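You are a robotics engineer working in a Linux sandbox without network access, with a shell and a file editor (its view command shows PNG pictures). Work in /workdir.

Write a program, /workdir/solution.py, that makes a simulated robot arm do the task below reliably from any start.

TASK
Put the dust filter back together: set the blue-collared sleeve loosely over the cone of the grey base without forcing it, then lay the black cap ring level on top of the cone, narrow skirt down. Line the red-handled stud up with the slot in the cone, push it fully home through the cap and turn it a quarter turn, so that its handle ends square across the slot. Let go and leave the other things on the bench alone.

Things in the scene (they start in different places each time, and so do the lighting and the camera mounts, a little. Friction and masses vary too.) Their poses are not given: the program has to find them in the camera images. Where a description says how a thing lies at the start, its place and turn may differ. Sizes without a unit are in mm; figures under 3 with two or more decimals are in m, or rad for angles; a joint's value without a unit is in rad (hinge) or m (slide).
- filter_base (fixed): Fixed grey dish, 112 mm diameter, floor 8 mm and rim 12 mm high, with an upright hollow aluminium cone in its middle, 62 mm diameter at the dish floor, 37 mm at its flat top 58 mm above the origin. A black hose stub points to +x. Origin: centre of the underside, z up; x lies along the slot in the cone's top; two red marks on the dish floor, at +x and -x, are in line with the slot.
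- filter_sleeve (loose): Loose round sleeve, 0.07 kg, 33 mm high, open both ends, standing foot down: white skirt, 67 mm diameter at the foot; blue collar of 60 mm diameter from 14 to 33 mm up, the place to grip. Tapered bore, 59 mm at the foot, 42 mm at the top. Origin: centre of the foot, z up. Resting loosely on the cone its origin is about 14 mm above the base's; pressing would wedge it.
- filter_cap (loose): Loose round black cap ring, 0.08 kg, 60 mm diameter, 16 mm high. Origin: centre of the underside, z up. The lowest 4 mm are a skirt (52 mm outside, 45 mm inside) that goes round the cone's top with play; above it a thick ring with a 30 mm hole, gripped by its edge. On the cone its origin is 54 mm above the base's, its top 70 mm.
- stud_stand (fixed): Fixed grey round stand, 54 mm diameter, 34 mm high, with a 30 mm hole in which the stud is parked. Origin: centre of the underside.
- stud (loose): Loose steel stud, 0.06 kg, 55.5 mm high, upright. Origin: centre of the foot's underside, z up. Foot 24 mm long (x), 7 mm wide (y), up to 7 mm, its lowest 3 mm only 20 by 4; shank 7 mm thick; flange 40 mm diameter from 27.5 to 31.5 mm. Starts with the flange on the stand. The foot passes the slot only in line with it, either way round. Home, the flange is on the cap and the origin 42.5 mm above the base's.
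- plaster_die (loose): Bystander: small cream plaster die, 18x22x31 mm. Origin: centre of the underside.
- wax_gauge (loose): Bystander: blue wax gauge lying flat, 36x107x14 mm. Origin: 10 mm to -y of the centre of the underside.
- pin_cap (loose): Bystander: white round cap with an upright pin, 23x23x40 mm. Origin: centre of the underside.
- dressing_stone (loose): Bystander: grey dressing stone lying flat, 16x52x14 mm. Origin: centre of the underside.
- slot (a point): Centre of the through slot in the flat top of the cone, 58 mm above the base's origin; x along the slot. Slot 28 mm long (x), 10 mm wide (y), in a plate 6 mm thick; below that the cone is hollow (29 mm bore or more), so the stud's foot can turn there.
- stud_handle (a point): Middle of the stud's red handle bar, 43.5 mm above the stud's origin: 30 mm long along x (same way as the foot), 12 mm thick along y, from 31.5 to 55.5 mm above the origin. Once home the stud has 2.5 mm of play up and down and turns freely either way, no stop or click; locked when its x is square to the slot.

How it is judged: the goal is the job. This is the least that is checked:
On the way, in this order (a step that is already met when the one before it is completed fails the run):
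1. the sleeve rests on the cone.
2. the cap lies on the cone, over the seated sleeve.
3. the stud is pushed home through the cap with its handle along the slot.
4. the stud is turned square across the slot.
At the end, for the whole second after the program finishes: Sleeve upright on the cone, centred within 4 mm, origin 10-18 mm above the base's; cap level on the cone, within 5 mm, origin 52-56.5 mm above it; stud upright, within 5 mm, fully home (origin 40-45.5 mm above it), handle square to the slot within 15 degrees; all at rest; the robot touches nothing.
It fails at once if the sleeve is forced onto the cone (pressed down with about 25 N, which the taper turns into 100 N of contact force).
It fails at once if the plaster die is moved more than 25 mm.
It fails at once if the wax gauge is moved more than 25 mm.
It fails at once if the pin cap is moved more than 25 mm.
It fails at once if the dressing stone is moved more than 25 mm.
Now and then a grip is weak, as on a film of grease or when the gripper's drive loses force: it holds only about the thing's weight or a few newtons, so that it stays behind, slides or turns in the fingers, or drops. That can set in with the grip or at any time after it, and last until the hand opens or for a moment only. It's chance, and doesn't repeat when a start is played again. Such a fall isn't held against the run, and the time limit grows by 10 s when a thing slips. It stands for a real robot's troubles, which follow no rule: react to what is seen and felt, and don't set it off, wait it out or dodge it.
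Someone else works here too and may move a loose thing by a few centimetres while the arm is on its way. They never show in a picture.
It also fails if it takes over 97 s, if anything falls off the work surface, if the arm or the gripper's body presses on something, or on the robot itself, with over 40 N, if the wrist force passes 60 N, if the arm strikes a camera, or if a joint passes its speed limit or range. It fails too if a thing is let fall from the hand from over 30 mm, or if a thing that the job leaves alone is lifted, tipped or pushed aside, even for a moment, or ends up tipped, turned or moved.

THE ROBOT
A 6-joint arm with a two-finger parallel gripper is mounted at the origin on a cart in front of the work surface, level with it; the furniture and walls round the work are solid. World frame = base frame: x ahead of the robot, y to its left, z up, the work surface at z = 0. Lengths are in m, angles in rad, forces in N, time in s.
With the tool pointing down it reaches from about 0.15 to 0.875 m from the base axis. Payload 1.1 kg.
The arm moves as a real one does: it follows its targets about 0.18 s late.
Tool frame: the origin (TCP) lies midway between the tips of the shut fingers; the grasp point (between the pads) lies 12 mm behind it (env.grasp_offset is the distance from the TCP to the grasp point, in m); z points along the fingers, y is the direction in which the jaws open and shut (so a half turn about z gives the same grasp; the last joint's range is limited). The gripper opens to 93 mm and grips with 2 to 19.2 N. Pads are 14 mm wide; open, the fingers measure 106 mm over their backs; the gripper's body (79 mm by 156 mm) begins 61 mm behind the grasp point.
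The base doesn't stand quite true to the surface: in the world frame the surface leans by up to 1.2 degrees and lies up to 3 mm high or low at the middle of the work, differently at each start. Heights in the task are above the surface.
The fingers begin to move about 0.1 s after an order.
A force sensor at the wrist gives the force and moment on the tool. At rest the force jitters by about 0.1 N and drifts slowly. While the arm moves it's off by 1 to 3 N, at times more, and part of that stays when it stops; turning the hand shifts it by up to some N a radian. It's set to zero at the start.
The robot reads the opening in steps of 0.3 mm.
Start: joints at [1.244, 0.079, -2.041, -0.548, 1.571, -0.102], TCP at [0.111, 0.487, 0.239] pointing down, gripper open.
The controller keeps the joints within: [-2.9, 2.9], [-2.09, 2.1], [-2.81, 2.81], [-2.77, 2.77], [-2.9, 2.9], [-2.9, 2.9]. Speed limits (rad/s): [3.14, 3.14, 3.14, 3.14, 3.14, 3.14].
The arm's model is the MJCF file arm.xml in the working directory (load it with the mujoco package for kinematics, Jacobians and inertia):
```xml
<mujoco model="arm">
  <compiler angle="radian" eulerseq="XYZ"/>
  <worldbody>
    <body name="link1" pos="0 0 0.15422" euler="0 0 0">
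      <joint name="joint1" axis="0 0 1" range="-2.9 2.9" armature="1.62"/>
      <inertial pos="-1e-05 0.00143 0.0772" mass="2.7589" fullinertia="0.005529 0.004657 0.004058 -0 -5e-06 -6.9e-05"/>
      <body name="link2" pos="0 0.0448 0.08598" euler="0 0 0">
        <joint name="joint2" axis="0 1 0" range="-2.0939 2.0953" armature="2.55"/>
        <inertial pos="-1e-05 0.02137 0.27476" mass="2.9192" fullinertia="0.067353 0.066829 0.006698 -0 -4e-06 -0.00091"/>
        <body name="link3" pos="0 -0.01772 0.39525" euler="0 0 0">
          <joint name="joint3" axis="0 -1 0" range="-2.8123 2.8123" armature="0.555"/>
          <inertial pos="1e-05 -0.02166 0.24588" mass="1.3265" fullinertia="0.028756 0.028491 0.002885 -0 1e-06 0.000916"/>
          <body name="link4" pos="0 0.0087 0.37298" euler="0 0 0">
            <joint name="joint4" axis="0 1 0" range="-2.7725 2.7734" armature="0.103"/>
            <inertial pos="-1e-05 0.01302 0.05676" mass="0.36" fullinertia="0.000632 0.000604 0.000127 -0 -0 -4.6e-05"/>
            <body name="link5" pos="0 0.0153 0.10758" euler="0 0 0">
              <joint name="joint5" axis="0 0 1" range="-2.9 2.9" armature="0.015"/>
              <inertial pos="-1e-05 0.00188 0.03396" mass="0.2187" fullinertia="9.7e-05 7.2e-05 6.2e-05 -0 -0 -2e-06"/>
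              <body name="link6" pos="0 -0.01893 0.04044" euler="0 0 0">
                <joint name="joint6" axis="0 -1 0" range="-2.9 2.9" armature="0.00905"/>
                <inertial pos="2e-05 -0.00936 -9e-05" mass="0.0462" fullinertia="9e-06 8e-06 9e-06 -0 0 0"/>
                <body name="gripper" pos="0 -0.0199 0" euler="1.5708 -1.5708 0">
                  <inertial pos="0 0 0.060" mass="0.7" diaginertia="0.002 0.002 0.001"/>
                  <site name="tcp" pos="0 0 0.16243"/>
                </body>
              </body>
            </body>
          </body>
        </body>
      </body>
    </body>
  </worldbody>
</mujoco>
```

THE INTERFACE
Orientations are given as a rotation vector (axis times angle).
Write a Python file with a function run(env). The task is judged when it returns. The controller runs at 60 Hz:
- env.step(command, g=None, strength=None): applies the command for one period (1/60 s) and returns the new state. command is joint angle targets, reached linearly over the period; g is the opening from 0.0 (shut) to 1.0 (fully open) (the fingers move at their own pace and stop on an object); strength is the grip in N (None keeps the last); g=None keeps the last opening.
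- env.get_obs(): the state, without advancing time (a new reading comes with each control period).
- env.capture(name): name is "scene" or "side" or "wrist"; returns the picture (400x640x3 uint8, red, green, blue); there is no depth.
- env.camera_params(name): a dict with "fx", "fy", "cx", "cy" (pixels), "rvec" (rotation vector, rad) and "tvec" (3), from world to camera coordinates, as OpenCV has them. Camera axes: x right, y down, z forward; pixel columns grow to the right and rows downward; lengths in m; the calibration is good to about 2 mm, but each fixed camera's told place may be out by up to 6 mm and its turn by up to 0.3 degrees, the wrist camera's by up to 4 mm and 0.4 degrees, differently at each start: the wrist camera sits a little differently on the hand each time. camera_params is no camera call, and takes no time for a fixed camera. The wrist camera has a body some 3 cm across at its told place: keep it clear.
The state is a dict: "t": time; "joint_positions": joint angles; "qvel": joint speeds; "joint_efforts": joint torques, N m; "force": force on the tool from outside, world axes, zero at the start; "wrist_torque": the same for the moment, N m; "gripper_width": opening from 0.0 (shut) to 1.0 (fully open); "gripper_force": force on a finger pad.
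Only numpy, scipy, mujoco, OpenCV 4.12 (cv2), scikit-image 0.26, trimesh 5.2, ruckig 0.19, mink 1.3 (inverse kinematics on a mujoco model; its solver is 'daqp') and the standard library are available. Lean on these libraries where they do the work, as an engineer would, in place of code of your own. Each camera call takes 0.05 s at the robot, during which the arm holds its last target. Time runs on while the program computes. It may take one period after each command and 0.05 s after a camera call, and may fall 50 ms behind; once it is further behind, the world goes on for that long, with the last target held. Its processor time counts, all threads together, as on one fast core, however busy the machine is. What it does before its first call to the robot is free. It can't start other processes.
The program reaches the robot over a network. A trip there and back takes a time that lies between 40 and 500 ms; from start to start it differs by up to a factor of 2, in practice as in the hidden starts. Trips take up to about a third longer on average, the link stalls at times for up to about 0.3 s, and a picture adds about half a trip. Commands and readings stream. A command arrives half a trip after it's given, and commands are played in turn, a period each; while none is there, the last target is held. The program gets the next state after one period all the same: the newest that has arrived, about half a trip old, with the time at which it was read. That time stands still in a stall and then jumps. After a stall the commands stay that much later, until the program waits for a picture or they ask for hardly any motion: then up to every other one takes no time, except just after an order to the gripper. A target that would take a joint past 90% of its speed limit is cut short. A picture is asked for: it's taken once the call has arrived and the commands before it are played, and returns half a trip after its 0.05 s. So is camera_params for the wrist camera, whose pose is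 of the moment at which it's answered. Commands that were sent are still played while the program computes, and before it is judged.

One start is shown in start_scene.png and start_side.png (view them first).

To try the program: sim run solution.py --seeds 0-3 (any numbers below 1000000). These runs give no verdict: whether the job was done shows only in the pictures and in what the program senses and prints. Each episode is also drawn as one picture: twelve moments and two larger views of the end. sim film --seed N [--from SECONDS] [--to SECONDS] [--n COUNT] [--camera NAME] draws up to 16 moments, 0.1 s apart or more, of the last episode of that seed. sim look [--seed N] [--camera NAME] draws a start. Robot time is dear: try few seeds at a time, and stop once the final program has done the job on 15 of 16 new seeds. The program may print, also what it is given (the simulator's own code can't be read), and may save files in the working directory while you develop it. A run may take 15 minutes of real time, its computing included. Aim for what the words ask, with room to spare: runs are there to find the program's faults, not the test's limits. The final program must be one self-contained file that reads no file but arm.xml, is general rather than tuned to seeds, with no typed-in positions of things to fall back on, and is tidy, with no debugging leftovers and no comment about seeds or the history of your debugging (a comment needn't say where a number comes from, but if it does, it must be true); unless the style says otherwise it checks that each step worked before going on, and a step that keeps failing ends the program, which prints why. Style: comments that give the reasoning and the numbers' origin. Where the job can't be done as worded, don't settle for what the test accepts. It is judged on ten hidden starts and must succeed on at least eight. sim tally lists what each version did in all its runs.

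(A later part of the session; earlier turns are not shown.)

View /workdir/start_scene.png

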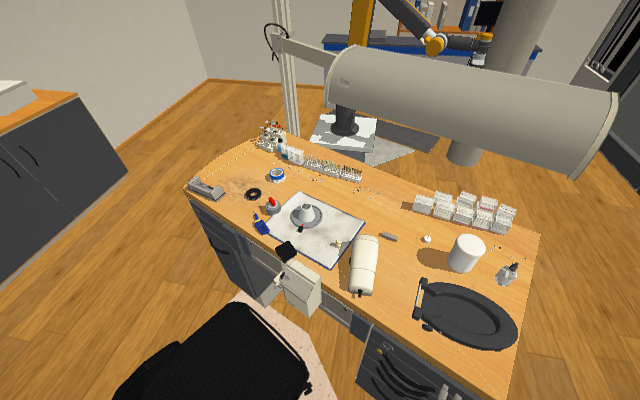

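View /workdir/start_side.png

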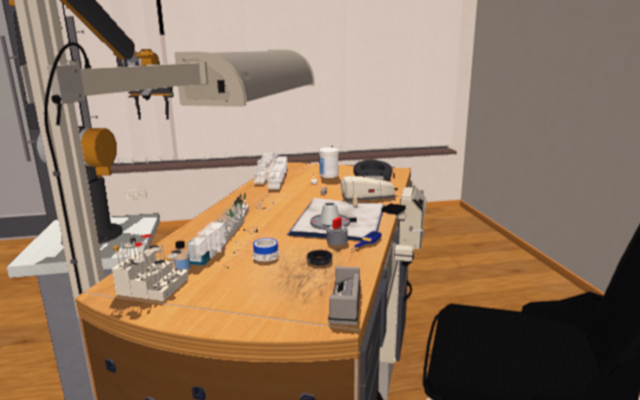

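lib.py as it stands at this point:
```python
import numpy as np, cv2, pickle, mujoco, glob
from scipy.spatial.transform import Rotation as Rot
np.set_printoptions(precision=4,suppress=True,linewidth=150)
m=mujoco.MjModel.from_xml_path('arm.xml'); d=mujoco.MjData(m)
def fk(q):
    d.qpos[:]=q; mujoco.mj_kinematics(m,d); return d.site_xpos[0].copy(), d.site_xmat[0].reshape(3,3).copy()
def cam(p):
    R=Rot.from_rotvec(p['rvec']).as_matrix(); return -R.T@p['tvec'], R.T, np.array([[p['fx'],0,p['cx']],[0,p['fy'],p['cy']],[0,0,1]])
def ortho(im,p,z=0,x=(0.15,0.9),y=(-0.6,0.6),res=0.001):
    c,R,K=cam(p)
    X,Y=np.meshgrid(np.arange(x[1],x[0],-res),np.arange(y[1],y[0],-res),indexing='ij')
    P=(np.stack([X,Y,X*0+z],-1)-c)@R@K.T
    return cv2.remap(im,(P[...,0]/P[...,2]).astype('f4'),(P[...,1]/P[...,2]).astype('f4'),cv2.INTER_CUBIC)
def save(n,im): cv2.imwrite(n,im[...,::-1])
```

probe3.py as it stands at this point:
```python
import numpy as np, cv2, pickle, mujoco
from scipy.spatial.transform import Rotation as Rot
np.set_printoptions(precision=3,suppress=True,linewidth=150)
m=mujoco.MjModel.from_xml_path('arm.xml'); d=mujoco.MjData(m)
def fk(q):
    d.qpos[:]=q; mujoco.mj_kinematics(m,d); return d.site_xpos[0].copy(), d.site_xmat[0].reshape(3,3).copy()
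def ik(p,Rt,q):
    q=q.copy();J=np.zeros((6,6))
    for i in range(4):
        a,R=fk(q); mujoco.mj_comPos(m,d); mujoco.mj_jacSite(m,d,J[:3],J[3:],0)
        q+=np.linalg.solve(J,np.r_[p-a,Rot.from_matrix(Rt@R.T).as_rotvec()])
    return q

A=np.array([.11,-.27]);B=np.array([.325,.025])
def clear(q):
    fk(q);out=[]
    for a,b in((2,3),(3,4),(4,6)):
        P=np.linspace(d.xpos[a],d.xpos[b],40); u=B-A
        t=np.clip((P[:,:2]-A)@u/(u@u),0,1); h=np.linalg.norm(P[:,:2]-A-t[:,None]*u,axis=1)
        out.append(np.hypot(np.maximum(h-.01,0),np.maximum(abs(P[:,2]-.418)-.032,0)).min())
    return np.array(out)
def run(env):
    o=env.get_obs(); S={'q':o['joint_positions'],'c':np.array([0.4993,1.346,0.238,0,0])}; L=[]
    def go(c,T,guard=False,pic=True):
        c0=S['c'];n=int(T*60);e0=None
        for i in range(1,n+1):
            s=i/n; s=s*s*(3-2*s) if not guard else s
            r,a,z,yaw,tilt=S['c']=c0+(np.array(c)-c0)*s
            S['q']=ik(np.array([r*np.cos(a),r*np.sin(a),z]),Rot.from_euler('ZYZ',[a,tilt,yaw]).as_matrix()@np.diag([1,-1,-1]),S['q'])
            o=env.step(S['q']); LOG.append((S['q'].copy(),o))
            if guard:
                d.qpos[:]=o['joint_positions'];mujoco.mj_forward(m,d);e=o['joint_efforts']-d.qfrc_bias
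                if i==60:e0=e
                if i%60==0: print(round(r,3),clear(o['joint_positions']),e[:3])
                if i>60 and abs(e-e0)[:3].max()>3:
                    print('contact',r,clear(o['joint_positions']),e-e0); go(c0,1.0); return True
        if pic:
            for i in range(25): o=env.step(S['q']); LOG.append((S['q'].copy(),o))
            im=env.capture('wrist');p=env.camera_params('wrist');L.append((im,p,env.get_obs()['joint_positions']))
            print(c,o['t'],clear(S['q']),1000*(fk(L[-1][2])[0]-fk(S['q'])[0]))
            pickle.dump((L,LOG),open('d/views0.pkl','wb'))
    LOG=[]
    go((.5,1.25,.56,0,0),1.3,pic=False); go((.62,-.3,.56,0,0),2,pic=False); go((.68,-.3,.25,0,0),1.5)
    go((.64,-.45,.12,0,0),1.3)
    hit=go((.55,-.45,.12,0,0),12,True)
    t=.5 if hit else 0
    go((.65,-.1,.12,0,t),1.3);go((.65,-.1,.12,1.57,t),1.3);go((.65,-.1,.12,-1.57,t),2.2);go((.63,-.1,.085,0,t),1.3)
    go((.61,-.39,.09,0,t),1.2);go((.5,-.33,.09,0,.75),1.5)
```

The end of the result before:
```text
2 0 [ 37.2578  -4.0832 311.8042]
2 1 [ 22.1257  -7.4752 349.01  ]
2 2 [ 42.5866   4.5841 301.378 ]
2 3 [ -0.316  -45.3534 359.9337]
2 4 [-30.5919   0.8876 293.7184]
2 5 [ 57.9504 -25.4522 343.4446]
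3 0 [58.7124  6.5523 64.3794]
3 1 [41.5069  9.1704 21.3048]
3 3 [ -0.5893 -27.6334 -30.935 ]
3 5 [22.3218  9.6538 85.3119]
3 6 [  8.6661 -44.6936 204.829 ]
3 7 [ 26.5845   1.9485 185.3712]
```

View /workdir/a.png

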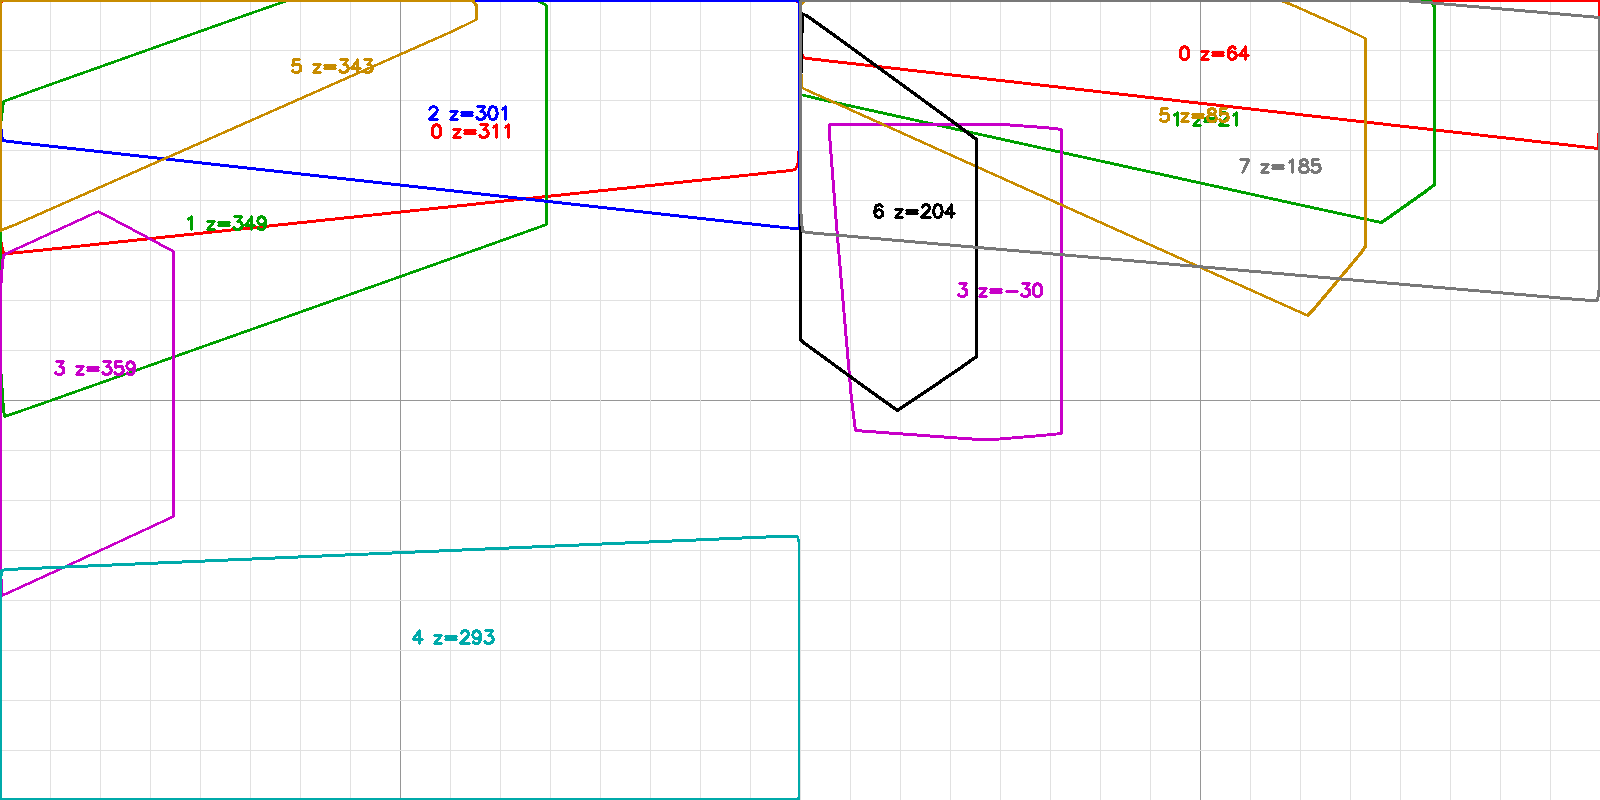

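```bash
cd /workdir; cat > ba.py <<'E'
from lib import *
import time
from scipy.optimize import least_squares
cv2.setNumThreads(1)
L,_=pickle.load(open('d/views0.pkl','rb'))
K=cam(L[0][1])[2];P0,R0=fk(L[0][2]);c,Rc,_=cam(L[0][1]);mp=R0.T@(c-P0);mR=R0.T@Rc
T=[fk(l[2]) for l in L];TP=np.array([t[0] for t in T]);TR=np.array([t[1] for t in T])
res=.001;G=np.array([[0,-res,.85],[-res,0,.3],[0,0,1]])
t0=time.process_time();O=[]
for (im,p,q),(P,R) in zip(L,T):
    c=P+R@mp;Rc=R@mR;H=K@Rc.T@np.c_[[1,0,0],[0,1,0],-c]@G
    g=np.log(cv2.cvtColor(im,cv2.COLOR_RGB2GRAY).astype('f4')+10)
    w=cv2.warpPerspective(g,H,(800,550),flags=cv2.WARP_INVERSE_MAP|cv2.INTER_LINEAR)
    h=cv2.GaussianBlur(w,(0,0),1.)-cv2.GaussianBlur(w,(0,0),3)
    ok=cv2.erode(((w>0)&(abs(h)<.2)).astype('u1'),np.ones((21,21)))
    O.append((np.tanh(h/.05),ok,H))
M=[]
for i,(h,ok,H) in enumerate(O):
    pts=cv2.goodFeaturesToTrack(h,120,.003,16,mask=ok,blockSize=11)[:,0].astype(int)
    for j in range(len(O)):
        if j==i: continue
        for x,y in pts:
            if not(30<x<770 and 30<y<520 and O[j][1][y,x]):continue
            r=cv2.matchTemplate(O[j][0][y-24:y+25,x-24:x+25],h[y-10:y+11,x-10:x+11],cv2.TM_CCOEFF_NORMED)
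            _,s,_,(u,v)=cv2.minMaxLoc(r)
            if s>.75 and 0<u<28 and 0<v<28:
                sub=lambda a:.5*(a[0]-a[2])/(a[0]-2*a[1]+a[2])
                a=H@[x,y,1];b=O[j][2]@[x+u-14+sub(r[v,u-1:u+2]),y+v-14+sub(r[v-1:v+2,u]),1]
                M.append([i,j,*a[:2]/a[2],*b[:2]/b[2]])
M=np.array(M);print(len(M),time.process_time()-t0)
def hit(x,i,u):
    r=(u-K[:2,2]-x[10:12])/(K[0,0]*(1+x[9]));r=r*(1+x[12]*(r*r).sum(1,keepdims=True));r=np.c_[r,np.ones(len(r))]
    r=np.einsum('nij,nj->ni',TR[i],r@(Rot.from_rotvec(x[3:6]).as_matrix()@mR).T);c=TP[i]+TR[i]@(mp+x[:3])
    n=np.array([-x[7],-x[8],1]);return c+r*(((np.array([.6,-.1,x[6]])-c)@n)/(r@n))[:,None]
I,J=M[:,0].astype(int),M[:,1].astype(int)
for n in(13,10,9):
    f=lambda x:1000*(hit(np.r_[x,np.zeros(13-n)],I,M[:,2:4])-hit(np.r_[x,np.zeros(13-n)],J,M[:,4:6]))[:,:2].ravel()
    r=least_squares(f,np.zeros(n),loss='soft_l1',x_scale='jac');r=least_squares(f,r.x,loss='cauchy',f_scale=.3,x_scale='jac');print(r.x*1000,np.median(abs(r.fun)))
e=np.hypot(*r.fun.reshape(-1,2).T);W=hit(np.r_[r.x,0,0,0,0],I,M[:,2:4])
im=cv2.warpPerspective(L[0][0],O[0][2],(800,550),flags=cv2.WARP_INVERSE_MAP|1)
for w,a in zip(W,e): cv2.circle(im,(int((.3-w[1])/res),int((.85-w[0])/res)),2,(0,200,0) if a<.4 else (0,0,255) if a<1 else (255,0,0),-1)
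save('a.png',np.hstack([im,np.dstack([(O[3][0]*127+128).astype('u1')]*3)]))
for i,(im,p,q) in enumerate(L):
    f=im.astype('f4');red=(f[...,0]-2*f[...,1]+f[...,2]*0>10)&(f[...,0]>2.2*f[...,1])
    n,lab,st,ce=cv2.connectedComponentsWithStats(red.astype('u1'))
    x=np.r_[r.x,0,0,0,0];x[6]+=.0083
    print(i,[(hit(x,[i],ce[k:k+1])[0,:2]*1000).round(1) for k in range(1,n) if 12<st[k,4]<150])
E
python ba.py
```

View /workdir/a.png

```text
1680 0.25833226
[   2.7256   -3.513     0.7986   -6.4807   -0.0552   -0.8631    4.1424   -2.1226   25.9188   -0.42   -737.34    402.1134   -2.0252] 0.3701775257329287
[ 2.6588 -3.2982  1.2134 -8.1581  1.3765 -1.4643  4.0927 -2.1214 23.5563 -0.6678] 0.37643566033378206
[ 2.7315 -3.3076  1.0766 -8.1553  1.3224 -1.48    4.0598 -2.2857 23.6199] 0.37642988630194607
0 [array([817.2, 147.2]), array([695.8, -90.8]), array([622.7, -43.1])]
1 [array([694.9, -92.6]), array([622.5, -45.4])]
2 [array([694.1, -91.9]), array([621.3, -44.6])]
3 [array([696.1, -89.1]), array([623.4, -41.3])]
4 [array([622.8, -40.4]), array([695.3, -88. ])]
5 [array([694.4, -90.3]), array([621.9, -42.7]), array([827.1, 148.6])]
6 [array([695.5, -89.8]), array([622.9, -42.2])]
7 [array([694.9, -92.5]), array([622.4, -45.5])]
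8 [array([-649.3, -481.5]), array([-780.3, -400.6])]
```

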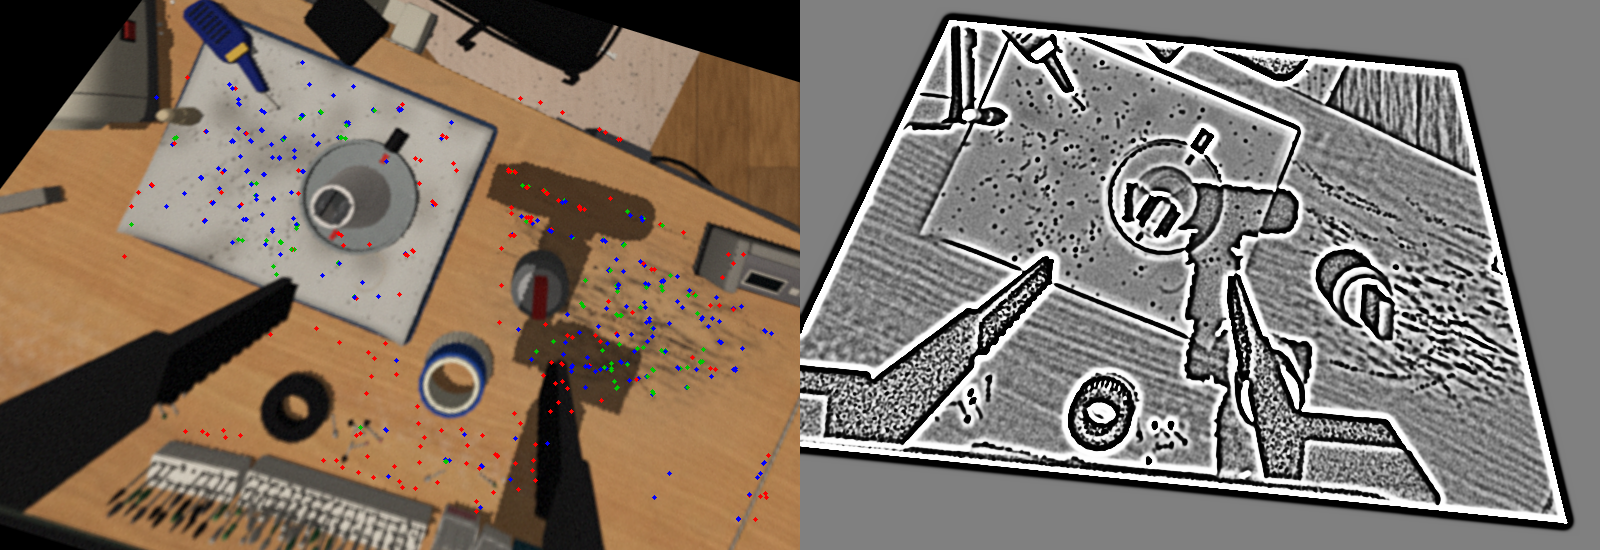

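```bash
cd /workdir; python - <<'E'
s=open('ba.py').read();exec(s[:s.index('def hit')])
I,J=M[:,0].astype(int),M[:,1].astype(int)
def ray(x,i,u):
    x=np.r_[x,np.zeros(10-len(x))]
    r=(u-K[:2,2]-x[7:9])/(K[0,0]*(1+x[6]));r=r*(1+x[9]*(r*r).sum(1,keepdims=True));r=np.c_[r,np.ones(len(r))]
    return TP[i]+TR[i]@(mp+x[:3]),np.einsum('nij,nj->ni',TR[i],r@(Rot.from_rotvec(x[3:6]).as_matrix()@mR).T)
def f(x):
    a,u=ray(x,I,M[:,2:4]);b,v=ray(x,J,M[:,4:6]);n=np.cross(u,v);return 1000*((b-a)*n).sum(1)/np.linalg.norm(n,axis=1)
for n in(10,6):
    r=least_squares(f,np.zeros(n),loss='soft_l1',x_scale='jac');r=least_squares(f,r.x,loss='cauchy',f_scale=.2,x_scale='jac');print(r.x*1000,np.median(abs(r.fun)))
a,u=ray(r.x,I,M[:,2:4]);b,v=ray(r.x,J,M[:,4:6]);n=np.cross(u,v);W=a+u*((np.cross(b-a,v)*n).sum(1)/(n*n).sum(1))[:,None]
ok=(abs(r.fun)<.3)&(np.linalg.norm(n,axis=1)>.3)
im=cv2.resize(cv2.warpPerspective(L[0][0],O[0][2],(800,550),flags=cv2.WARP_INVERSE_MAP|1),None,fx=2,fy=2);seen=[]
for w in W[ok]:
    if all(np.hypot(*(w-s)[:2])>.018 for s in seen): seen.append(w);cv2.putText(im,'%.1f'%(w[2]*1000),(int((.3-w[1])/res*2),int((.85-w[0])/res*2)),0,.45,(0,0,255),1)
save('a.png',im)
A=[]
for i,(im,p,q) in enumerate(L[:8]):
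    f=im.astype('f4');red=(f[...,0]-2*f[...,1]+f[...,2]*0>10)&(f[...,0]>2.2*f[...,1])
    n,lab,st,ce=cv2.connectedComponentsWithStats(red.astype('u1'))
    o=[]
    for k in range(1,n):
        if 12<st[k,4]<150: c,u=ray(r.x,[i],ce[k:k+1]);o.append(((c+u*(.0095-c[0,2])/u[0,2])[0,:2]*1000).round(1))
    print(i,o)
E
```

View /workdir/a.png

```text
1680 0.28479681999999995
[   2.6975   -3.4689    0.4435   -7.0468    0.1873   -1.6276    0.9797 -406.704   395.4799    0.2282] 0.19976035893090296
[ 2.627  -3.3507  0.6437 -7.9997  1.6378 -1.9552] 0.201105410517945
0 [array([819.2, 156.5]), array([695.5, -89.4]), array([621.4, -40.6])]
1 [array([695.5, -89.3]), array([622., -40.])]
2 [array([695.8, -89. ]), array([622.3, -39.9])]
3 [array([695.6, -89. ]), array([621.4, -40.3])]
4 [array([621.7, -41.5]), array([695.5, -89.4])]
5 [array([695.5, -89.5]), array([622.1, -40.8]), array([834.4, 159.2])]
6 [array([695.2, -89.7]), array([621. , -41.1])]
7 [array([695.7, -89.5]), array([622.1, -40.4])]
```

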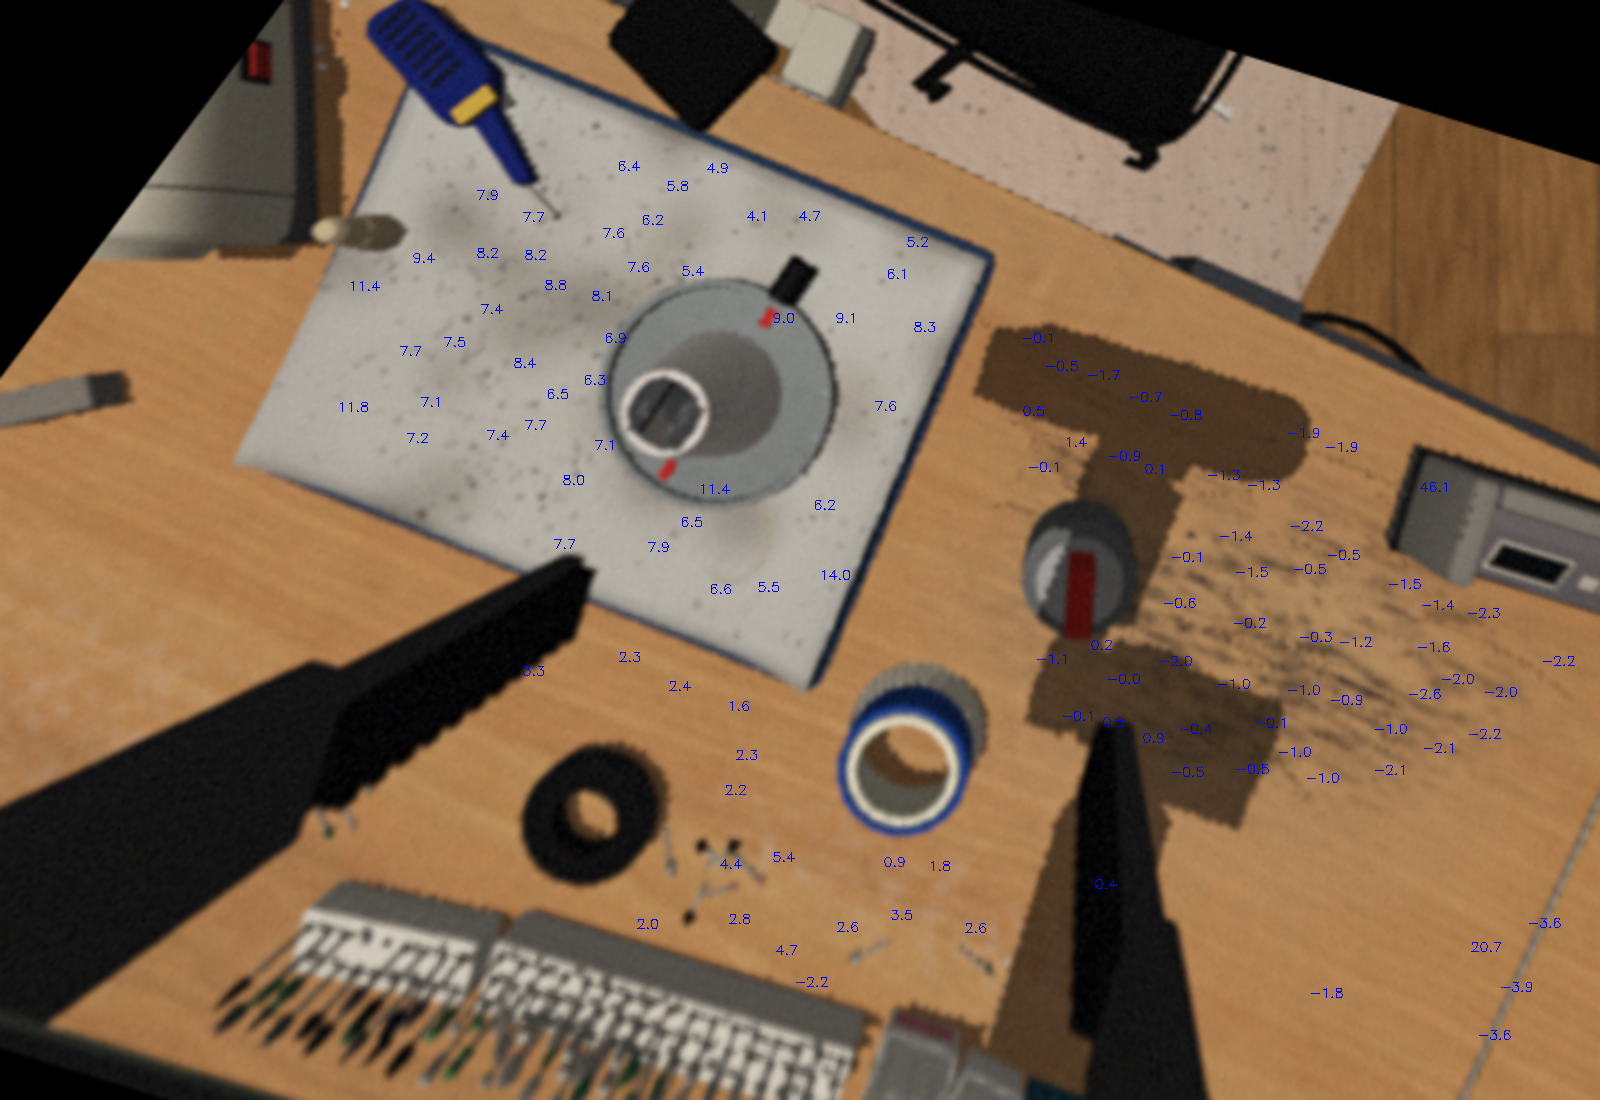

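```bash
cd /workdir; mkdir -p src; python -c "import mujoco;print(mujoco.__version__)"; cat > src/a_model.py <<'E'
from dataclasses import dataclass
from itertools import combinations, product

import cv2
import mujoco
import numpy as np
from scipy.optimize import least_squares
from scipy.spatial.transform import Rotation

cv2.setNumThreads(1)  # processor time of all threads counts, so threads only add overhead

DT = 1 / 60
UP = np.array([0.0, 0.0, 1.0])


class Failed(Exception):
    """The job can't go on; the text says why."""


class Retry(Exception):
    """This attempt at a step didn't work, but another one may."""


# ---------------------------------------------------------------- parts

@dataclass(frozen=True)
class Part:
    """Sizes in m, from the task text. Heights are above the part's origin unless noted."""
    name: str
    radius: float   # of a cylinder round the whole part
    height: float
    rest: float     # origin above the bench at the start
    seat: float     # origin above the base's origin when fitted
    entry: float    # the same when its underside is level with the top of what it goes onto
    tip: float      # lowest corner of the fingers when gripping


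# The finger tips stay 3 mm above the sleeve's skirt, 3.5 mm above the bench beside the cap,
# and 6.5 mm above the stud's flange.
SLEEVE = Part("sleeve", 0.0335, 0.033, rest=0.0, seat=0.014, entry=0.058, tip=0.017)
CAP = Part("cap", 0.030, 0.016, rest=0.0, seat=0.054, entry=0.058, tip=0.0035)
STUD = Part("stud", 0.020, 0.0555, rest=0.034 - 0.0275, seat=0.0425, entry=0.070, tip=0.038)
PARTS = (SLEEVE, CAP, STUD)


# ---------------------------------------------------------------- poses and kinematics

def pose(position=(0, 0, 0), rotation=np.eye(3)):
    T = np.eye(4)
    T[:3, :3], T[:3, 3] = rotation, position
    return T


def rotvec(vector):
    return cv2.Rodrigues(np.asarray(vector, float))[0]


def spin(angle):
    """Turn about z; an array of angles gives a stack of poses."""
    T = np.tile(np.eye(4), np.shape(angle) + (1, 1))
    T[..., 0, 0] = T[..., 1, 1] = np.cos(angle)
    T[..., 1, 0] = np.sin(angle)
    T[..., 0, 1] = -T[..., 1, 0]
    return T


def lift(height):
    return pose(height * UP)


def heading(T):
    return np.arctan2(T[1, 0], T[0, 0])


def wrap(angle, period=2 * np.pi):
    return (angle + period / 2) % period - period / 2


def apply(T, points):
    return points @ T[:3, :3].T + T[:3, 3]


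def inverse_kinematics(T, wrist):
    """Elbow-up joint angles for a TCP pose, or a stack of them; NaN where out of reach.

    Joints 2 to 4 are parallel, so there is a closed form, which the search over thousands of
    grasps needs for speed. wrist is +1 (link 4 points outward) or -1 (folded back).
    The lengths are sums of the offsets in arm.xml.
    """
    side, shoulder, upper, fore, link, hand = 0.05108, 0.2402, 0.39525, 0.37298, 0.14802, 0.20126

    def dot(a, b):
        return (a * b).sum(-1)

    x, y, z, tcp = (T[..., :3, k] for k in range(4))
    centre = tcp - hand * z
    q1 = (np.arctan2(centre[..., 1], centre[..., 0])
          - np.arcsin(side / np.hypot(centre[..., 0], centre[..., 1])))
    outward = np.stack([np.cos(q1), np.sin(q1), 0 * q1], -1)
    left = np.cross(UP, outward)
    axis5 = wrist * np.cross(z, left)
    axis5 /= np.linalg.norm(axis5, axis=-1, keepdims=True)
    joint4 = centre - link * axis5
    u, v = dot(joint4, outward), joint4[..., 2] - shoulder
    cosine = (u * u + v * v - upper ** 2 - fore ** 2) / (2 * upper * fore)
    bend = np.arccos(np.where(abs(cosine) < 0.97, cosine, np.nan))  # 14 degrees short of straight
    q2 = np.arctan2(u, v) - np.arctan2(fore * np.sin(bend), upper + fore * np.cos(bend))
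    q4 = wrap(np.arctan2(dot(axis5, outward), axis5[..., 2]) - q2 - bend)
    q5 = wrist * np.arccos(-dot(z, left))
    q6 = np.arctan2(-dot(axis5, y), dot(axis5, x))
    return np.stack([q1, q2, -bend, q4, q5, q6], -1)


def hand_rotation(tilt):
    """Hand pointing down, leant about the jaws' axis; a positive tilt has the camera underneath."""
    return rotvec([0, tilt, 0]) @ np.diag([1.0, -1.0, -1.0])


def grip_pose(part, tilt):
    """TCP in the part's frame. The part's axis crosses the 14 mm pads 7 mm from their tips."""
    R = hand_rotation(tilt)
    height = part.tip + 0.007 * (np.cos(tilt) + abs(np.sin(tilt)))
    return pose(height * UP + 0.007 * R[:, 2], R)


def backed_off(T):
    """Where an approach to T begins: the part is then in clear view beyond the finger tips."""
    return lift(0.025) @ T @ lift(-0.045)


# ---------------------------------------------------------------- collision model and planner

JAWS_OPEN = 0.093
WORK_MIDDLE = np.array([0.55, -0.1, 0.0])

# Furniture, as boxes on a level bench: centre x, y, turn, half length, half width, bottom, top.
# The lamp's bracket was measured by touching it, the rest was read from camera pictures.
FURNITURE = {
    "bracket": (0.2089, -0.1221, 0.9134, 0.181, 0.011, 0.393, 0.446),
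    "post": (0.075, -0.275, 0.9134, 0.06, 0.045, -0.1, 1.0),
    "bur_racks": (0.342, 0.010, 1.29, 0.145, 0.025, 0.0, 0.06),
    "boxes": (0.275, -0.21, 1.10, 0.095, 0.03, 0.0, 0.08),
    "tool_rack": (0.205, -0.36, 1.15, 0.06, 0.06, 0.0, 0.125),
    "controller": (0.570, -0.48, 1.14, 0.088, 0.032, 0.0, 0.052),
    "bench_peg": (0.815, -0.068, 0.75, 0.035, 0.035, 0.0, 0.05),
    "drawer": (0.90, 0.0, 1.14, 0.12, 0.04, -0.1, 0.08),
    "motor": (0.795, 0.17, 0.0, 0.115, 0.045, 0.0, 0.09),
    "trays": (0.53, 0.50, 1.3, 0.19, 0.07, 0.0, 0.09),
}
MAT = (0.678, -0.019, 1.18, 0.148, 0.115, 0.0, 0.031)  # the 31 mm die stands somewhere on it


class World:
    """What the arm could run into, and paths round it.

    Each pair of shapes has a gap that it should ideally keep. The 'room' of a posture is the
    least share of that gap which any pair has left: 1 is ample, 0 is touching.
    """

    def __init__(self):
        spec = mujoco.MjSpec.from_file("arm.xml")
        kind = mujoco.mjtGeom

        def shape(body, name, type_, size, **placing):
            body.add_geom(name=name, type=type_, size=np.resize(size, 3), contype=0, conaffinity=0,
                          **placing)

        def keep(gap, these, those):
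            for a, b in product(these, those):
                spec.add_pair(geomname1=a, geomname2=b, margin=gap)

        # The first three were fitted to touches against the bracket, the others to pictures.
        links = {"upper_arm": ("link2", 0.040, [0, 0.027, 0, 0, 0.027, 0.33]),
                 "elbow": ("link3", 0.040, [0, -0.003, 0, 0, 0.05, 0]),
                 "forearm": ("link3", 0.028, [0, 0, 0, 0, -0.03, 0.373]),
                 "motor4": ("link4", 0.036, [0, -0.035, 0, 0, 0.04, 0]),
                 "tube": ("link4", 0.025, [0, 0.015, 0, 0, 0.015, 0.13]),
                 "motor6": ("link6", 0.026, [0, 0, 0, 0, 0.045, 0])}
        for name, (body, radius, ends) in links.items():
            shape(spec.body(body), name, kind.mjGEOM_CAPSULE, radius, fromto=ends)
        tool = spec.body("gripper").add_body(name="tool", pos=spec.site("tcp").pos)
        shape(tool, "palm", kind.mjGEOM_BOX, [0.0395, 0.078, 0.045], pos=[0, 0, -0.1175])
        shape(tool, "camera", kind.mjGEOM_SPHERE, 0.028, pos=[0.082, 0.024, -0.142])
        self.fingers = ["finger_a", "finger_b"]
        for name in self.fingers:
            shape(tool, name, kind.mjGEOM_BOX, [0.007, 0.004, 0.036], pos=[0, 0.05, -0.036])
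        shape(tool, "held", kind.mjGEOM_CYLINDER, 0.035, pos=[0, 0, 0.01], euler=[0, 0.1, 0])

        bench = spec.worldbody.add_body(name="bench", mocap=True)
        shape(bench, "surface", kind.mjGEOM_PLANE, 1.0)
        shape(bench, "deck", kind.mjGEOM_PLANE, 1.0, pos=-UP)
        for name, (x, y, turn, length, width, bottom, top) in {**FURNITURE, "mat": MAT}.items():
            shape(bench, name, kind.mjGEOM_BOX, [length, width, (top - bottom) / 2],
                  pos=[x, y, (top + bottom) / 2], euler=[0, 0, turn])
        # The dish's cylinder takes in most of the hose stub; the cone's is as wide as its middle.
        things = {"dish": (0.06, 0.016), "cone": (0.024, 0.058), "stand": (0.027, 0.034),
                  **{part.name: (part.radius, part.height) for part in PARTS}}
        for name, (radius, height) in things.items():
            body = spec.worldbody.add_body(name=name, mocap=True, pos=-UP)
            shape(body, name, kind.mjGEOM_CYLINDER, [radius, height / 2], pos=height / 2 * UP)

        lamp = ["bracket", "post"]
        on_bench = [name for name in [*FURNITURE, *things] if name not in lamp]
        bulk = ["motor4", "tube", "motor6", "palm", "camera"]
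        tips = self.fingers + ["held"]
        keep(0.025, ["upper_arm", "elbow", "forearm"], lamp)
        keep(0.05, bulk + tips, lamp)
        keep(0.015, bulk, on_bench + ["mat"])
        keep(0.035, bulk, ["surface"])
        keep(0.01, tips, on_bench + ["deck"])
        keep(0.02, ["palm", "camera"], ["upper_arm", "forearm"])
        self.model = spec.compile()
        self.data = mujoco.MjData(self.model)
        self.limits = self.model.jnt_range[:, 1] - 0.06  # leaves play for later corrections
        self.random = np.random.default_rng(0)
        self.hold(None)

    def put(self, name, T):
        """Place a thing, or with None take it out of the way."""
        T = lift(-1) if T is None else T
        index = self.model.body(name).mocapid[0]
        self.data.mocap_pos[index] = T[:3, 3]
        mujoco.mju_mat2Quat(self.data.mocap_quat[index], T[:3, :3].flatten())

    def hold(self, part, grip=None):
        """Put a part (or None) in the hand. The fingers always count as open, their widest."""
        for name, side in zip(self.fingers, (1, -1)):
            self.model.geom(name).pos[1] = side * (JAWS_OPEN / 2 + 0.004)
        held = self.model.geom("held")
        if part is None:
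            held.size[:2], held.pos = 0.001, self.model.geom("palm").pos
        else:
            T = np.linalg.inv(grip) @ lift(part.height / 2)
            held.size[:2], held.pos = (part.radius, part.height / 2), T[:3, 3]
            mujoco.mju_mat2Quat(held.quat, T[:3, :3].flatten())

    def tcp(self, q):
        self.data.qpos[:] = q
        mujoco.mj_kinematics(self.model, self.data)
        return pose(self.data.site_xpos[0], self.data.site_xmat[0].reshape(3, 3))

    def room(self, postures, enough=0.0):
        """Least room over the postures; gives up as soon as it is below `enough`."""
        postures = np.atleast_2d(postures)
        if not (abs(postures) < self.limits).all():
            return -1.0
        least = 1.0
        for q in postures:
            self.data.qpos[:] = q
            mujoco.mj_kinematics(self.model, self.data)
            mujoco.mj_collision(self.model, self.data)
            if self.data.ncon:
                contact = self.data.contact
                least = min(least, (contact.dist / contact.includemargin).min())
                if least < enough:
                    break
        return least
E
cat > feas.py <<'E'
exec(open('src/a_model.py').read())
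import time
np.set_printoptions(precision=2,suppress=True,linewidth=170)
def sample(rng):
    while True:
        P=np.array([rng.uniform(*r) for r in([(.47,-.1),(.71,.17)],[(.35,-.42),(.64,0)],[(.35,-.42),(.64,0)],[(.49,-.3),(.69,-.04)])])
        r=np.hypot(*P.T);R=[.08,.045,.045,.04]
        if r.min()>.41 and r.max()<.715 and all(np.hypot(*(P[i]-P[j]))>R[i]+R[j]+.005 for i,j in combinations(range(4),2)) and all(np.hypot(*(p-[.6,-.42]))>.1 for p in P): return P,rng.uniform(-.5,.5,2)
if __name__=='__main__':
  W=World();rng=np.random.default_rng(1);TI=np.radians(np.arange(-60,61,5));PS=np.radians(np.arange(0,360,10));out=[]
  def table(T,part,rise):
    o=np.zeros((2,len(TI),36))
    for b,w in enumerate((1,-1)):
        for i,t in enumerate(TI):
            G=T@spin(PS)@grip_pose(part,t);Q=inverse_kinematics(np.stack([G,lift(rise)@G,backed_off(G)],1),w)
            o[b,i]=[W.room(q) for q in Q]
    return o
  for k in range(60):
    P,y=sample(rng);B=pose([*P[0],0])@spin(y[0]);T={p:pose([*P[i+1],p.rest])@spin(y[1]) for i,p in enumerate(PARTS)}
    W.put('dish',B);W.put('cone',B);W.put('stand',pose([*P[3],0]));[W.put(p.name,T[p]) for p in PARTS];s='';row=[];t0=time.time()
    for p in PARTS:
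        W.put(p.name,None);a=table(T[p],p,.05);b=table(B@lift(p.seat),p,p.entry+.012-p.seat);W.put(p.name,B@lift(p.seat))
        sl=[slice(0,36)] if p!=STUD else [slice(0,36,18),slice(9,36,18)]
        same=np.max([np.minimum(a[...,z].max(2),b[...,z].max(2)).max(0) for z in sl],0);anyb=np.max([np.minimum(a[...,z].max((0,2)),b[...,z].max((0,2))) for z in sl],0)
        m45=abs(TI)<.8;row+=[same[m45].max(),same.max(),anyb[m45].max(),anyb.max(),a.max(),b.max()]
        s+=' %s%s'%(T[p][:2,3],np.array(row[-6:]) if row[-6]<.5 else '')
    turn=np.min([np.roll(b,j,2) for j in range(10)],0);row+=[turn[0].max(),turn.max()];out.append(row)
    print(P[0],s,np.array(row[-2:]),'%.1f'%(time.time()-t0))
  for th in(.2,.3,.5):print((np.array(out)>th).mean(0))
E
python feas.py
```

```text
3.10.0
[0.62 0.11]  [ 0.53 -0.03] [ 0.36 -0.2 ] [ 0.58 -0.28][0.09 0.09 0.09 0.09 0.17 1.  ] [0.81 0.81] 0.2
[0.63 0.11]  [ 0.41 -0.08][0.49 0.49 0.49 0.54 0.67 1.  ] [ 0.41 -0.39][0.24 0.24 0.24 0.24 0.24 1.  ] [ 0.66 -0.08] [0.77 0.77] 0.2
[0.63 0.15]  [ 0.59 -0.05] [ 0.54 -0.32] [ 0.64 -0.24][-0.45 -0.45 -0.45 -0.45  1.    1.  ] [0.6 0.6] 0.2
[ 0.5  -0.05]  [ 0.43 -0.29] [ 0.44 -0.18] [ 0.68 -0.1 ][-0.39 -0.39  0.15  0.15  1.    1.  ] [0.51 0.51] 0.2
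[0.59 0.11]  [ 0.44 -0.1 ] [ 0.5  -0.36] [ 0.68 -0.2 ][0.12 0.12 0.12 0.36 1.   1.  ] [1. 1.] 0.2
[0.5 0.1]  [ 0.4  -0.26] [ 0.42 -0.07] [ 0.57 -0.05] [1. 1.] 0.2
[0.67 0.06]  [ 0.58 -0.16][0.28 0.28 0.3  0.3  0.78 0.86] [ 0.46 -0.1 ] [ 0.5  -0.18] [0.57 0.57] 0.2
[ 0.5  -0.04]  [ 0.51 -0.26][0.46 0.46 0.71 0.71 0.77 0.99] [ 0.58 -0.17][0.19 0.53 0.53 0.53 0.55 1.  ] [ 0.66 -0.11][-0.03 -0.03  0.22  0.22  1.    1.  ] [0.51 0.51] 0.2
[ 0.5 -0. ]  [ 0.38 -0.17] [ 0.43 -0.31][0.47 0.47 0.67 0.67 0.67 1.  ] [ 0.55 -0.27][-0.01 -0.01  0.6   0.6   0.81  1.  ] [0.6 0.6] 0.2
[ 0.62 -0.09]  [ 0.47 -0.13] [ 0.4  -0.26][0.44 0.44 0.44 0.44 0.44 1.  ] [ 0.49 -0.28] [1. 1.] 0.2
[ 0.65 -0.01]  [ 0.39 -0.26] [ 0.45 -0.05][0.12 0.12 0.6  0.6  0.6  1.  ] [ 0.57 -0.28][0.3 0.3 0.3 0.3 1.  1. ] [0.59 0.59] 0.2
[0.62 0.16]  [ 0.45 -0.1 ] [ 0.37 -0.35] [ 0.55 -0.16] [0.7 0.7] 0.2
[ 0.62 -0.03]  [ 0.47 -0.02][0.32 0.42 0.6  0.6  0.6  0.76] [ 0.54 -0.17] [ 0.5  -0.29] [0.75 0.75] 0.2
[0.66 0.12]  [ 0.4  -0.16][0.11 0.11 0.33 0.78 0.88 0.83] [ 0.41 -0.32] [ 0.59 -0.16] [-0.1 -0.1] 0.2
[0.52 0.11]  [ 0.43 -0.04] [ 0.5  -0.29][0.12 0.53 0.12 0.53 0.53 1.  ] [ 0.52 -0.17] [1. 1.] 0.2
[0.58 0.07]  [ 0.46 -0.01] [ 0.47 -0.29][0.39 0.39 0.45 0.45 0.47 1.  ] [ 0.65 -0.18][0.34 0.34 0.34 0.34 0.58 1.  ] [1. 1.] 0.2
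[0.54 0.04]  [ 0.43 -0.26] [ 0.5  -0.35][0.46 0.64 0.46 0.64 0.64 1.  ] [ 0.55 -0.19][0.41 0.41 0.46 0.46 1.   1.  ] [0.94 0.94] 0.3
[ 0.61 -0.06]  [ 0.56 -0.19] [ 0.47 -0.03][0.21 0.21 0.66 0.66 0.66 1.  ] [ 0.66 -0.24][0.45 0.45 0.45 0.45 1.   1.  ] [0.93 0.93] 0.2
[0.64 0.1 ]  [ 0.58 -0.31] [ 0.53 -0.08] [ 0.67 -0.06] [0.89 0.89] 0.2
[0.51 0.1 ]  [ 0.37 -0.29] [ 0.42 -0.11] [ 0.56 -0.28][0.45 0.45 0.45 0.45 0.57 1.  ] [1. 1.] 0.2
[0.58 0.14]  [ 0.39 -0.24] [ 0.51 -0.24] [ 0.61 -0.17] [1. 1.] 0.2
[0.49 0.13]  [ 0.5  -0.37][-0.01  0.12 -0.01  0.12  0.12  1.  ] [ 0.5  -0.19] [ 0.59 -0.25][0.44 0.44 0.46 0.46 1.   1.  ] [1. 1.] 0.2
[0.68 0.15]  [ 0.62 -0.17][0.26 0.26 0.28 0.28 0.71 0.76] [ 0.5 -0.4][0.37 0.37 0.52 0.52 0.85 1.  ] [ 0.51 -0.16] [-0.95 -0.95] 0.2
[0.57 0.14]  [ 0.59 -0.03] [ 0.48 -0.11] [ 0.58 -0.23] [1. 1.] 0.2
[0.58 0.09]  [ 0.6  -0.26] [ 0.56 -0.1 ] [ 0.51 -0.26] [1. 1.] 0.2
[0.58 0.15]  [ 0.37 -0.35] [ 0.63 -0.04] [ 0.52 -0.05] [1. 1.] 0.2
[0.54 0.1 ]  [ 0.6  -0.06] [ 0.46 -0.12] [ 0.66 -0.26][-0.22 -0.01 -0.22 -0.01  1.    1.  ] [1. 1.] 0.2
[0.62 0.08]  [ 0.41 -0.17] [ 0.51 -0.14] [ 0.51 -0.27] [1. 1.] 0.2
[0.52 0.12]  [ 0.53 -0.21] [ 0.46 -0.37][0.4 0.4 0.4 0.4 0.4 1. ] [ 0.58 -0.04] [1. 1.] 0.2
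[0.7  0.08]  [ 0.46 -0.2 ][0.29 0.29 0.29 0.29 1.   0.31] [ 0.57 -0.09] [ 0.66 -0.22][-0.34 -0.34 -0.34 -0.34  1.    1.  ] [0.38 0.38] 0.2
[0.49 0.  ]  [ 0.6  -0.29] [ 0.44 -0.17] [ 0.54 -0.16] [0.58 0.58] 0.2
[0.65 0.02]  [ 0.51 -0.29][0.3  0.3  0.34 0.34 0.41 0.73] [ 0.63 -0.26] [ 0.67 -0.13][0.24 0.24 0.24 0.24 0.83 1.  ] [0.41 0.41] 0.2
[0.65 0.16]  [ 0.42 -0.18] [ 0.51 -0.26][0.39 0.39 0.39 0.39 0.39 1.  ] [ 0.64 -0.27][-0.17 -0.17 -0.17 -0.17  1.    1.  ] [-0.95 -0.95] 0.2
[0.7  0.08]  [ 0.56 -0.  ][-0.01  0.69 -0.01  0.69  0.72  1.  ] [ 0.42 -0.17][0.31 0.31 0.31 0.43 0.6  1.  ] [ 0.51 -0.26] [-0.06 -0.06] 0.2
[0.53 0.14]  [ 0.43 -0.01] [ 0.44 -0.31] [ 0.56 -0.17] [1. 1.] 0.3
[0.68 0.15]  [ 0.4  -0.23][0.02 0.02 0.19 0.19 1.   0.81] [ 0.47 -0.07] [ 0.62 -0.19][0.43 0.43 0.43 0.43 1.   1.  ] [-0.95 -0.95] 0.2
[0.55 0.15]  [ 0.51 -0.04] [ 0.62 -0.04][0.42 0.42 0.42 0.42 0.42 1.  ] [ 0.59 -0.15] [1. 1.] 0.2
[0.7 0.1]  [ 0.46 -0.05][-0.05 -0.05  0.3   0.3   0.82  0.45] [ 0.57 -0.22][0.01 0.01 0.14 0.14 0.91 1.  ] [ 0.68 -0.07] [-0.85 -0.85] 0.2
[0.59 0.08]  [ 0.52 -0.11] [ 0.45 -0.42] [ 0.53 -0.22] [1. 1.] 0.2
[0.52 0.16]  [ 0.51 -0.34][0.28 0.47 0.28 0.47 0.72 1.  ] [ 0.38 -0.39][0.21 0.21 0.21 0.21 0.21 1.  ] [ 0.62 -0.14] [1. 1.] 0.2
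[0.69 0.09]  [ 0.42 -0.22][-0.   -0.    0.18  0.18  1.    0.45] [ 0.45 -0.37][0.11 0.11 0.14 0.14 0.14 1.  ] [ 0.54 -0.28][0.24 0.24 0.24 0.24 0.82 1.  ] [-0.05 -0.05] 0.2
[0.61 0.12]  [ 0.37 -0.26] [ 0.47 -0.2 ] [ 0.56 -0.11] [1. 1.] 0.2
[0.48 0.11]  [ 0.56 -0.3 ][0.49 0.49 1.   1.   1.   1.  ] [ 0.49 -0.11] [ 0.66 -0.24][-0.17 -0.17 -0.17 -0.17  1.    1.  ] [1. 1.] 0.2
[0.7  0.14]  [ 0.45 -0.27][0.28 0.28 0.36 0.36 0.99 0.69] [ 0.49 -0.02][0.32 0.32 0.36 0.36 0.55 0.9 ] [ 0.52 -0.16][-0.95 -0.95 -0.95 -0.95  1.    1.  ] [-0.95 -0.95] 0.2
[0.51 0.12]  [ 0.41 -0.22] [ 0.42 -0.1 ][0.42 0.42 0.42 0.42 0.42 1.  ] [ 0.54 -0.23] [1. 1.] 0.2
[0.47 0.04]  [ 0.39 -0.42][0.13 0.13 0.13 0.13 0.13 1.  ] [ 0.58 -0.04] [ 0.5  -0.13] [0.95 0.95] 0.3
[0.57 0.12]  [ 0.37 -0.27] [ 0.48 -0.17] [ 0.67 -0.22][0.07 0.07 0.07 0.07 0.87 1.  ] [1. 1.] 0.2
[0.47 0.06]  [ 0.42 -0.42][0.12 0.12 0.12 0.32 0.32 1.  ] [ 0.46 -0.3 ][0.43 0.43 0.43 0.43 0.43 1.  ] [ 0.63 -0.22][-0.01 -0.01  0.08  0.08  1.    1.  ] [1. 1.] 0.2
[0.67 0.08]  [ 0.54 -0.13][0.2  0.22 0.2  0.22 0.95 0.29] [ 0.45 -0.01][0.03 0.14 0.31 0.31 0.33 1.  ] [ 0.56 -0.25] [0.81 0.81] 0.2
[0.48 0.11]  [ 0.57 -0.29] [ 0.46 -0.13] [ 0.61 -0.13] [1. 1.] 0.2
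[0.51 0.07]  [ 0.41 -0.28] [ 0.44 -0.07] [ 0.61 -0.21][0.33 0.33 0.33 0.33 0.69 1.  ] [1. 1.] 0.2
[ 0.6  -0.04]  [ 0.46 -0.23] [ 0.37 -0.41][0.16 0.16 0.16 0.16 0.16 1.  ] [ 0.61 -0.25][0.22 0.22 0.22 0.22 0.82 1.  ] [0.78 0.78] 0.2
[ 0.63 -0.07]  [ 0.41 -0.05][0.3  0.3  0.75 0.75 0.78 0.75] [ 0.51 -0.17] [ 0.52 -0.26] [0.93 0.93] 0.2
[0.55 0.05]  [ 0.63 -0.14] [ 0.46 -0.1 ] [ 0.53 -0.27][0.13 0.13 0.57 0.57 1.   1.  ] [1. 1.] 0.2
[0.57 0.07]  [ 0.45 -0.24] [ 0.44 -0.11] [ 0.66 -0.21][-0.22 -0.22 -0.22 -0.22  0.87  1.  ] [1. 1.] 0.2
[0.5  0.12]  [ 0.56 -0.01] [ 0.49 -0.23] [ 0.6  -0.21] [1. 1.] 0.2
[0.64 0.06]  [ 0.59 -0.13] [ 0.41 -0.36][0.19 0.19 0.19 0.19 0.24 1.  ] [ 0.56 -0.25] [0.93 0.93] 0.2
[0.64 0.16]  [ 0.49 -0.4 ] [ 0.49 -0.21] [ 0.65 -0.06][0.39 0.39 0.39 0.39 0.82 1.  ] [-0.59 -0.59] 0.2
[0.63 0.1 ]  [ 0.4  -0.42][0.04 0.04 0.04 0.04 0.04 1.  ] [ 0.42 -0.29] [ 0.53 -0.24] [0.81 0.81] 0.2
[ 0.58 -0.08]  [ 0.38 -0.31] [ 0.5  -0.38] [ 0.56 -0.25][0.45 0.45 0.45 0.45 0.87 1.  ] [0.95 0.95] 0.2
[0.83 0.87 0.87 0.92 0.95 1.   0.87 0.9  0.92 0.93 0.97 1.   0.75 0.75 0.8  0.82 0.98 1.   0.85 0.85]
[0.72 0.75 0.78 0.83 0.95 0.98 0.82 0.85 0.88 0.9  0.92 1.   0.7  0.7  0.73 0.75 0.98 1.   0.85 0.85]
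[0.65 0.67 0.72 0.77 0.92 0.93 0.62 0.67 0.7  0.73 0.78 1.   0.53 0.53 0.57 0.57 0.98 1.   0.82 0.82]
```

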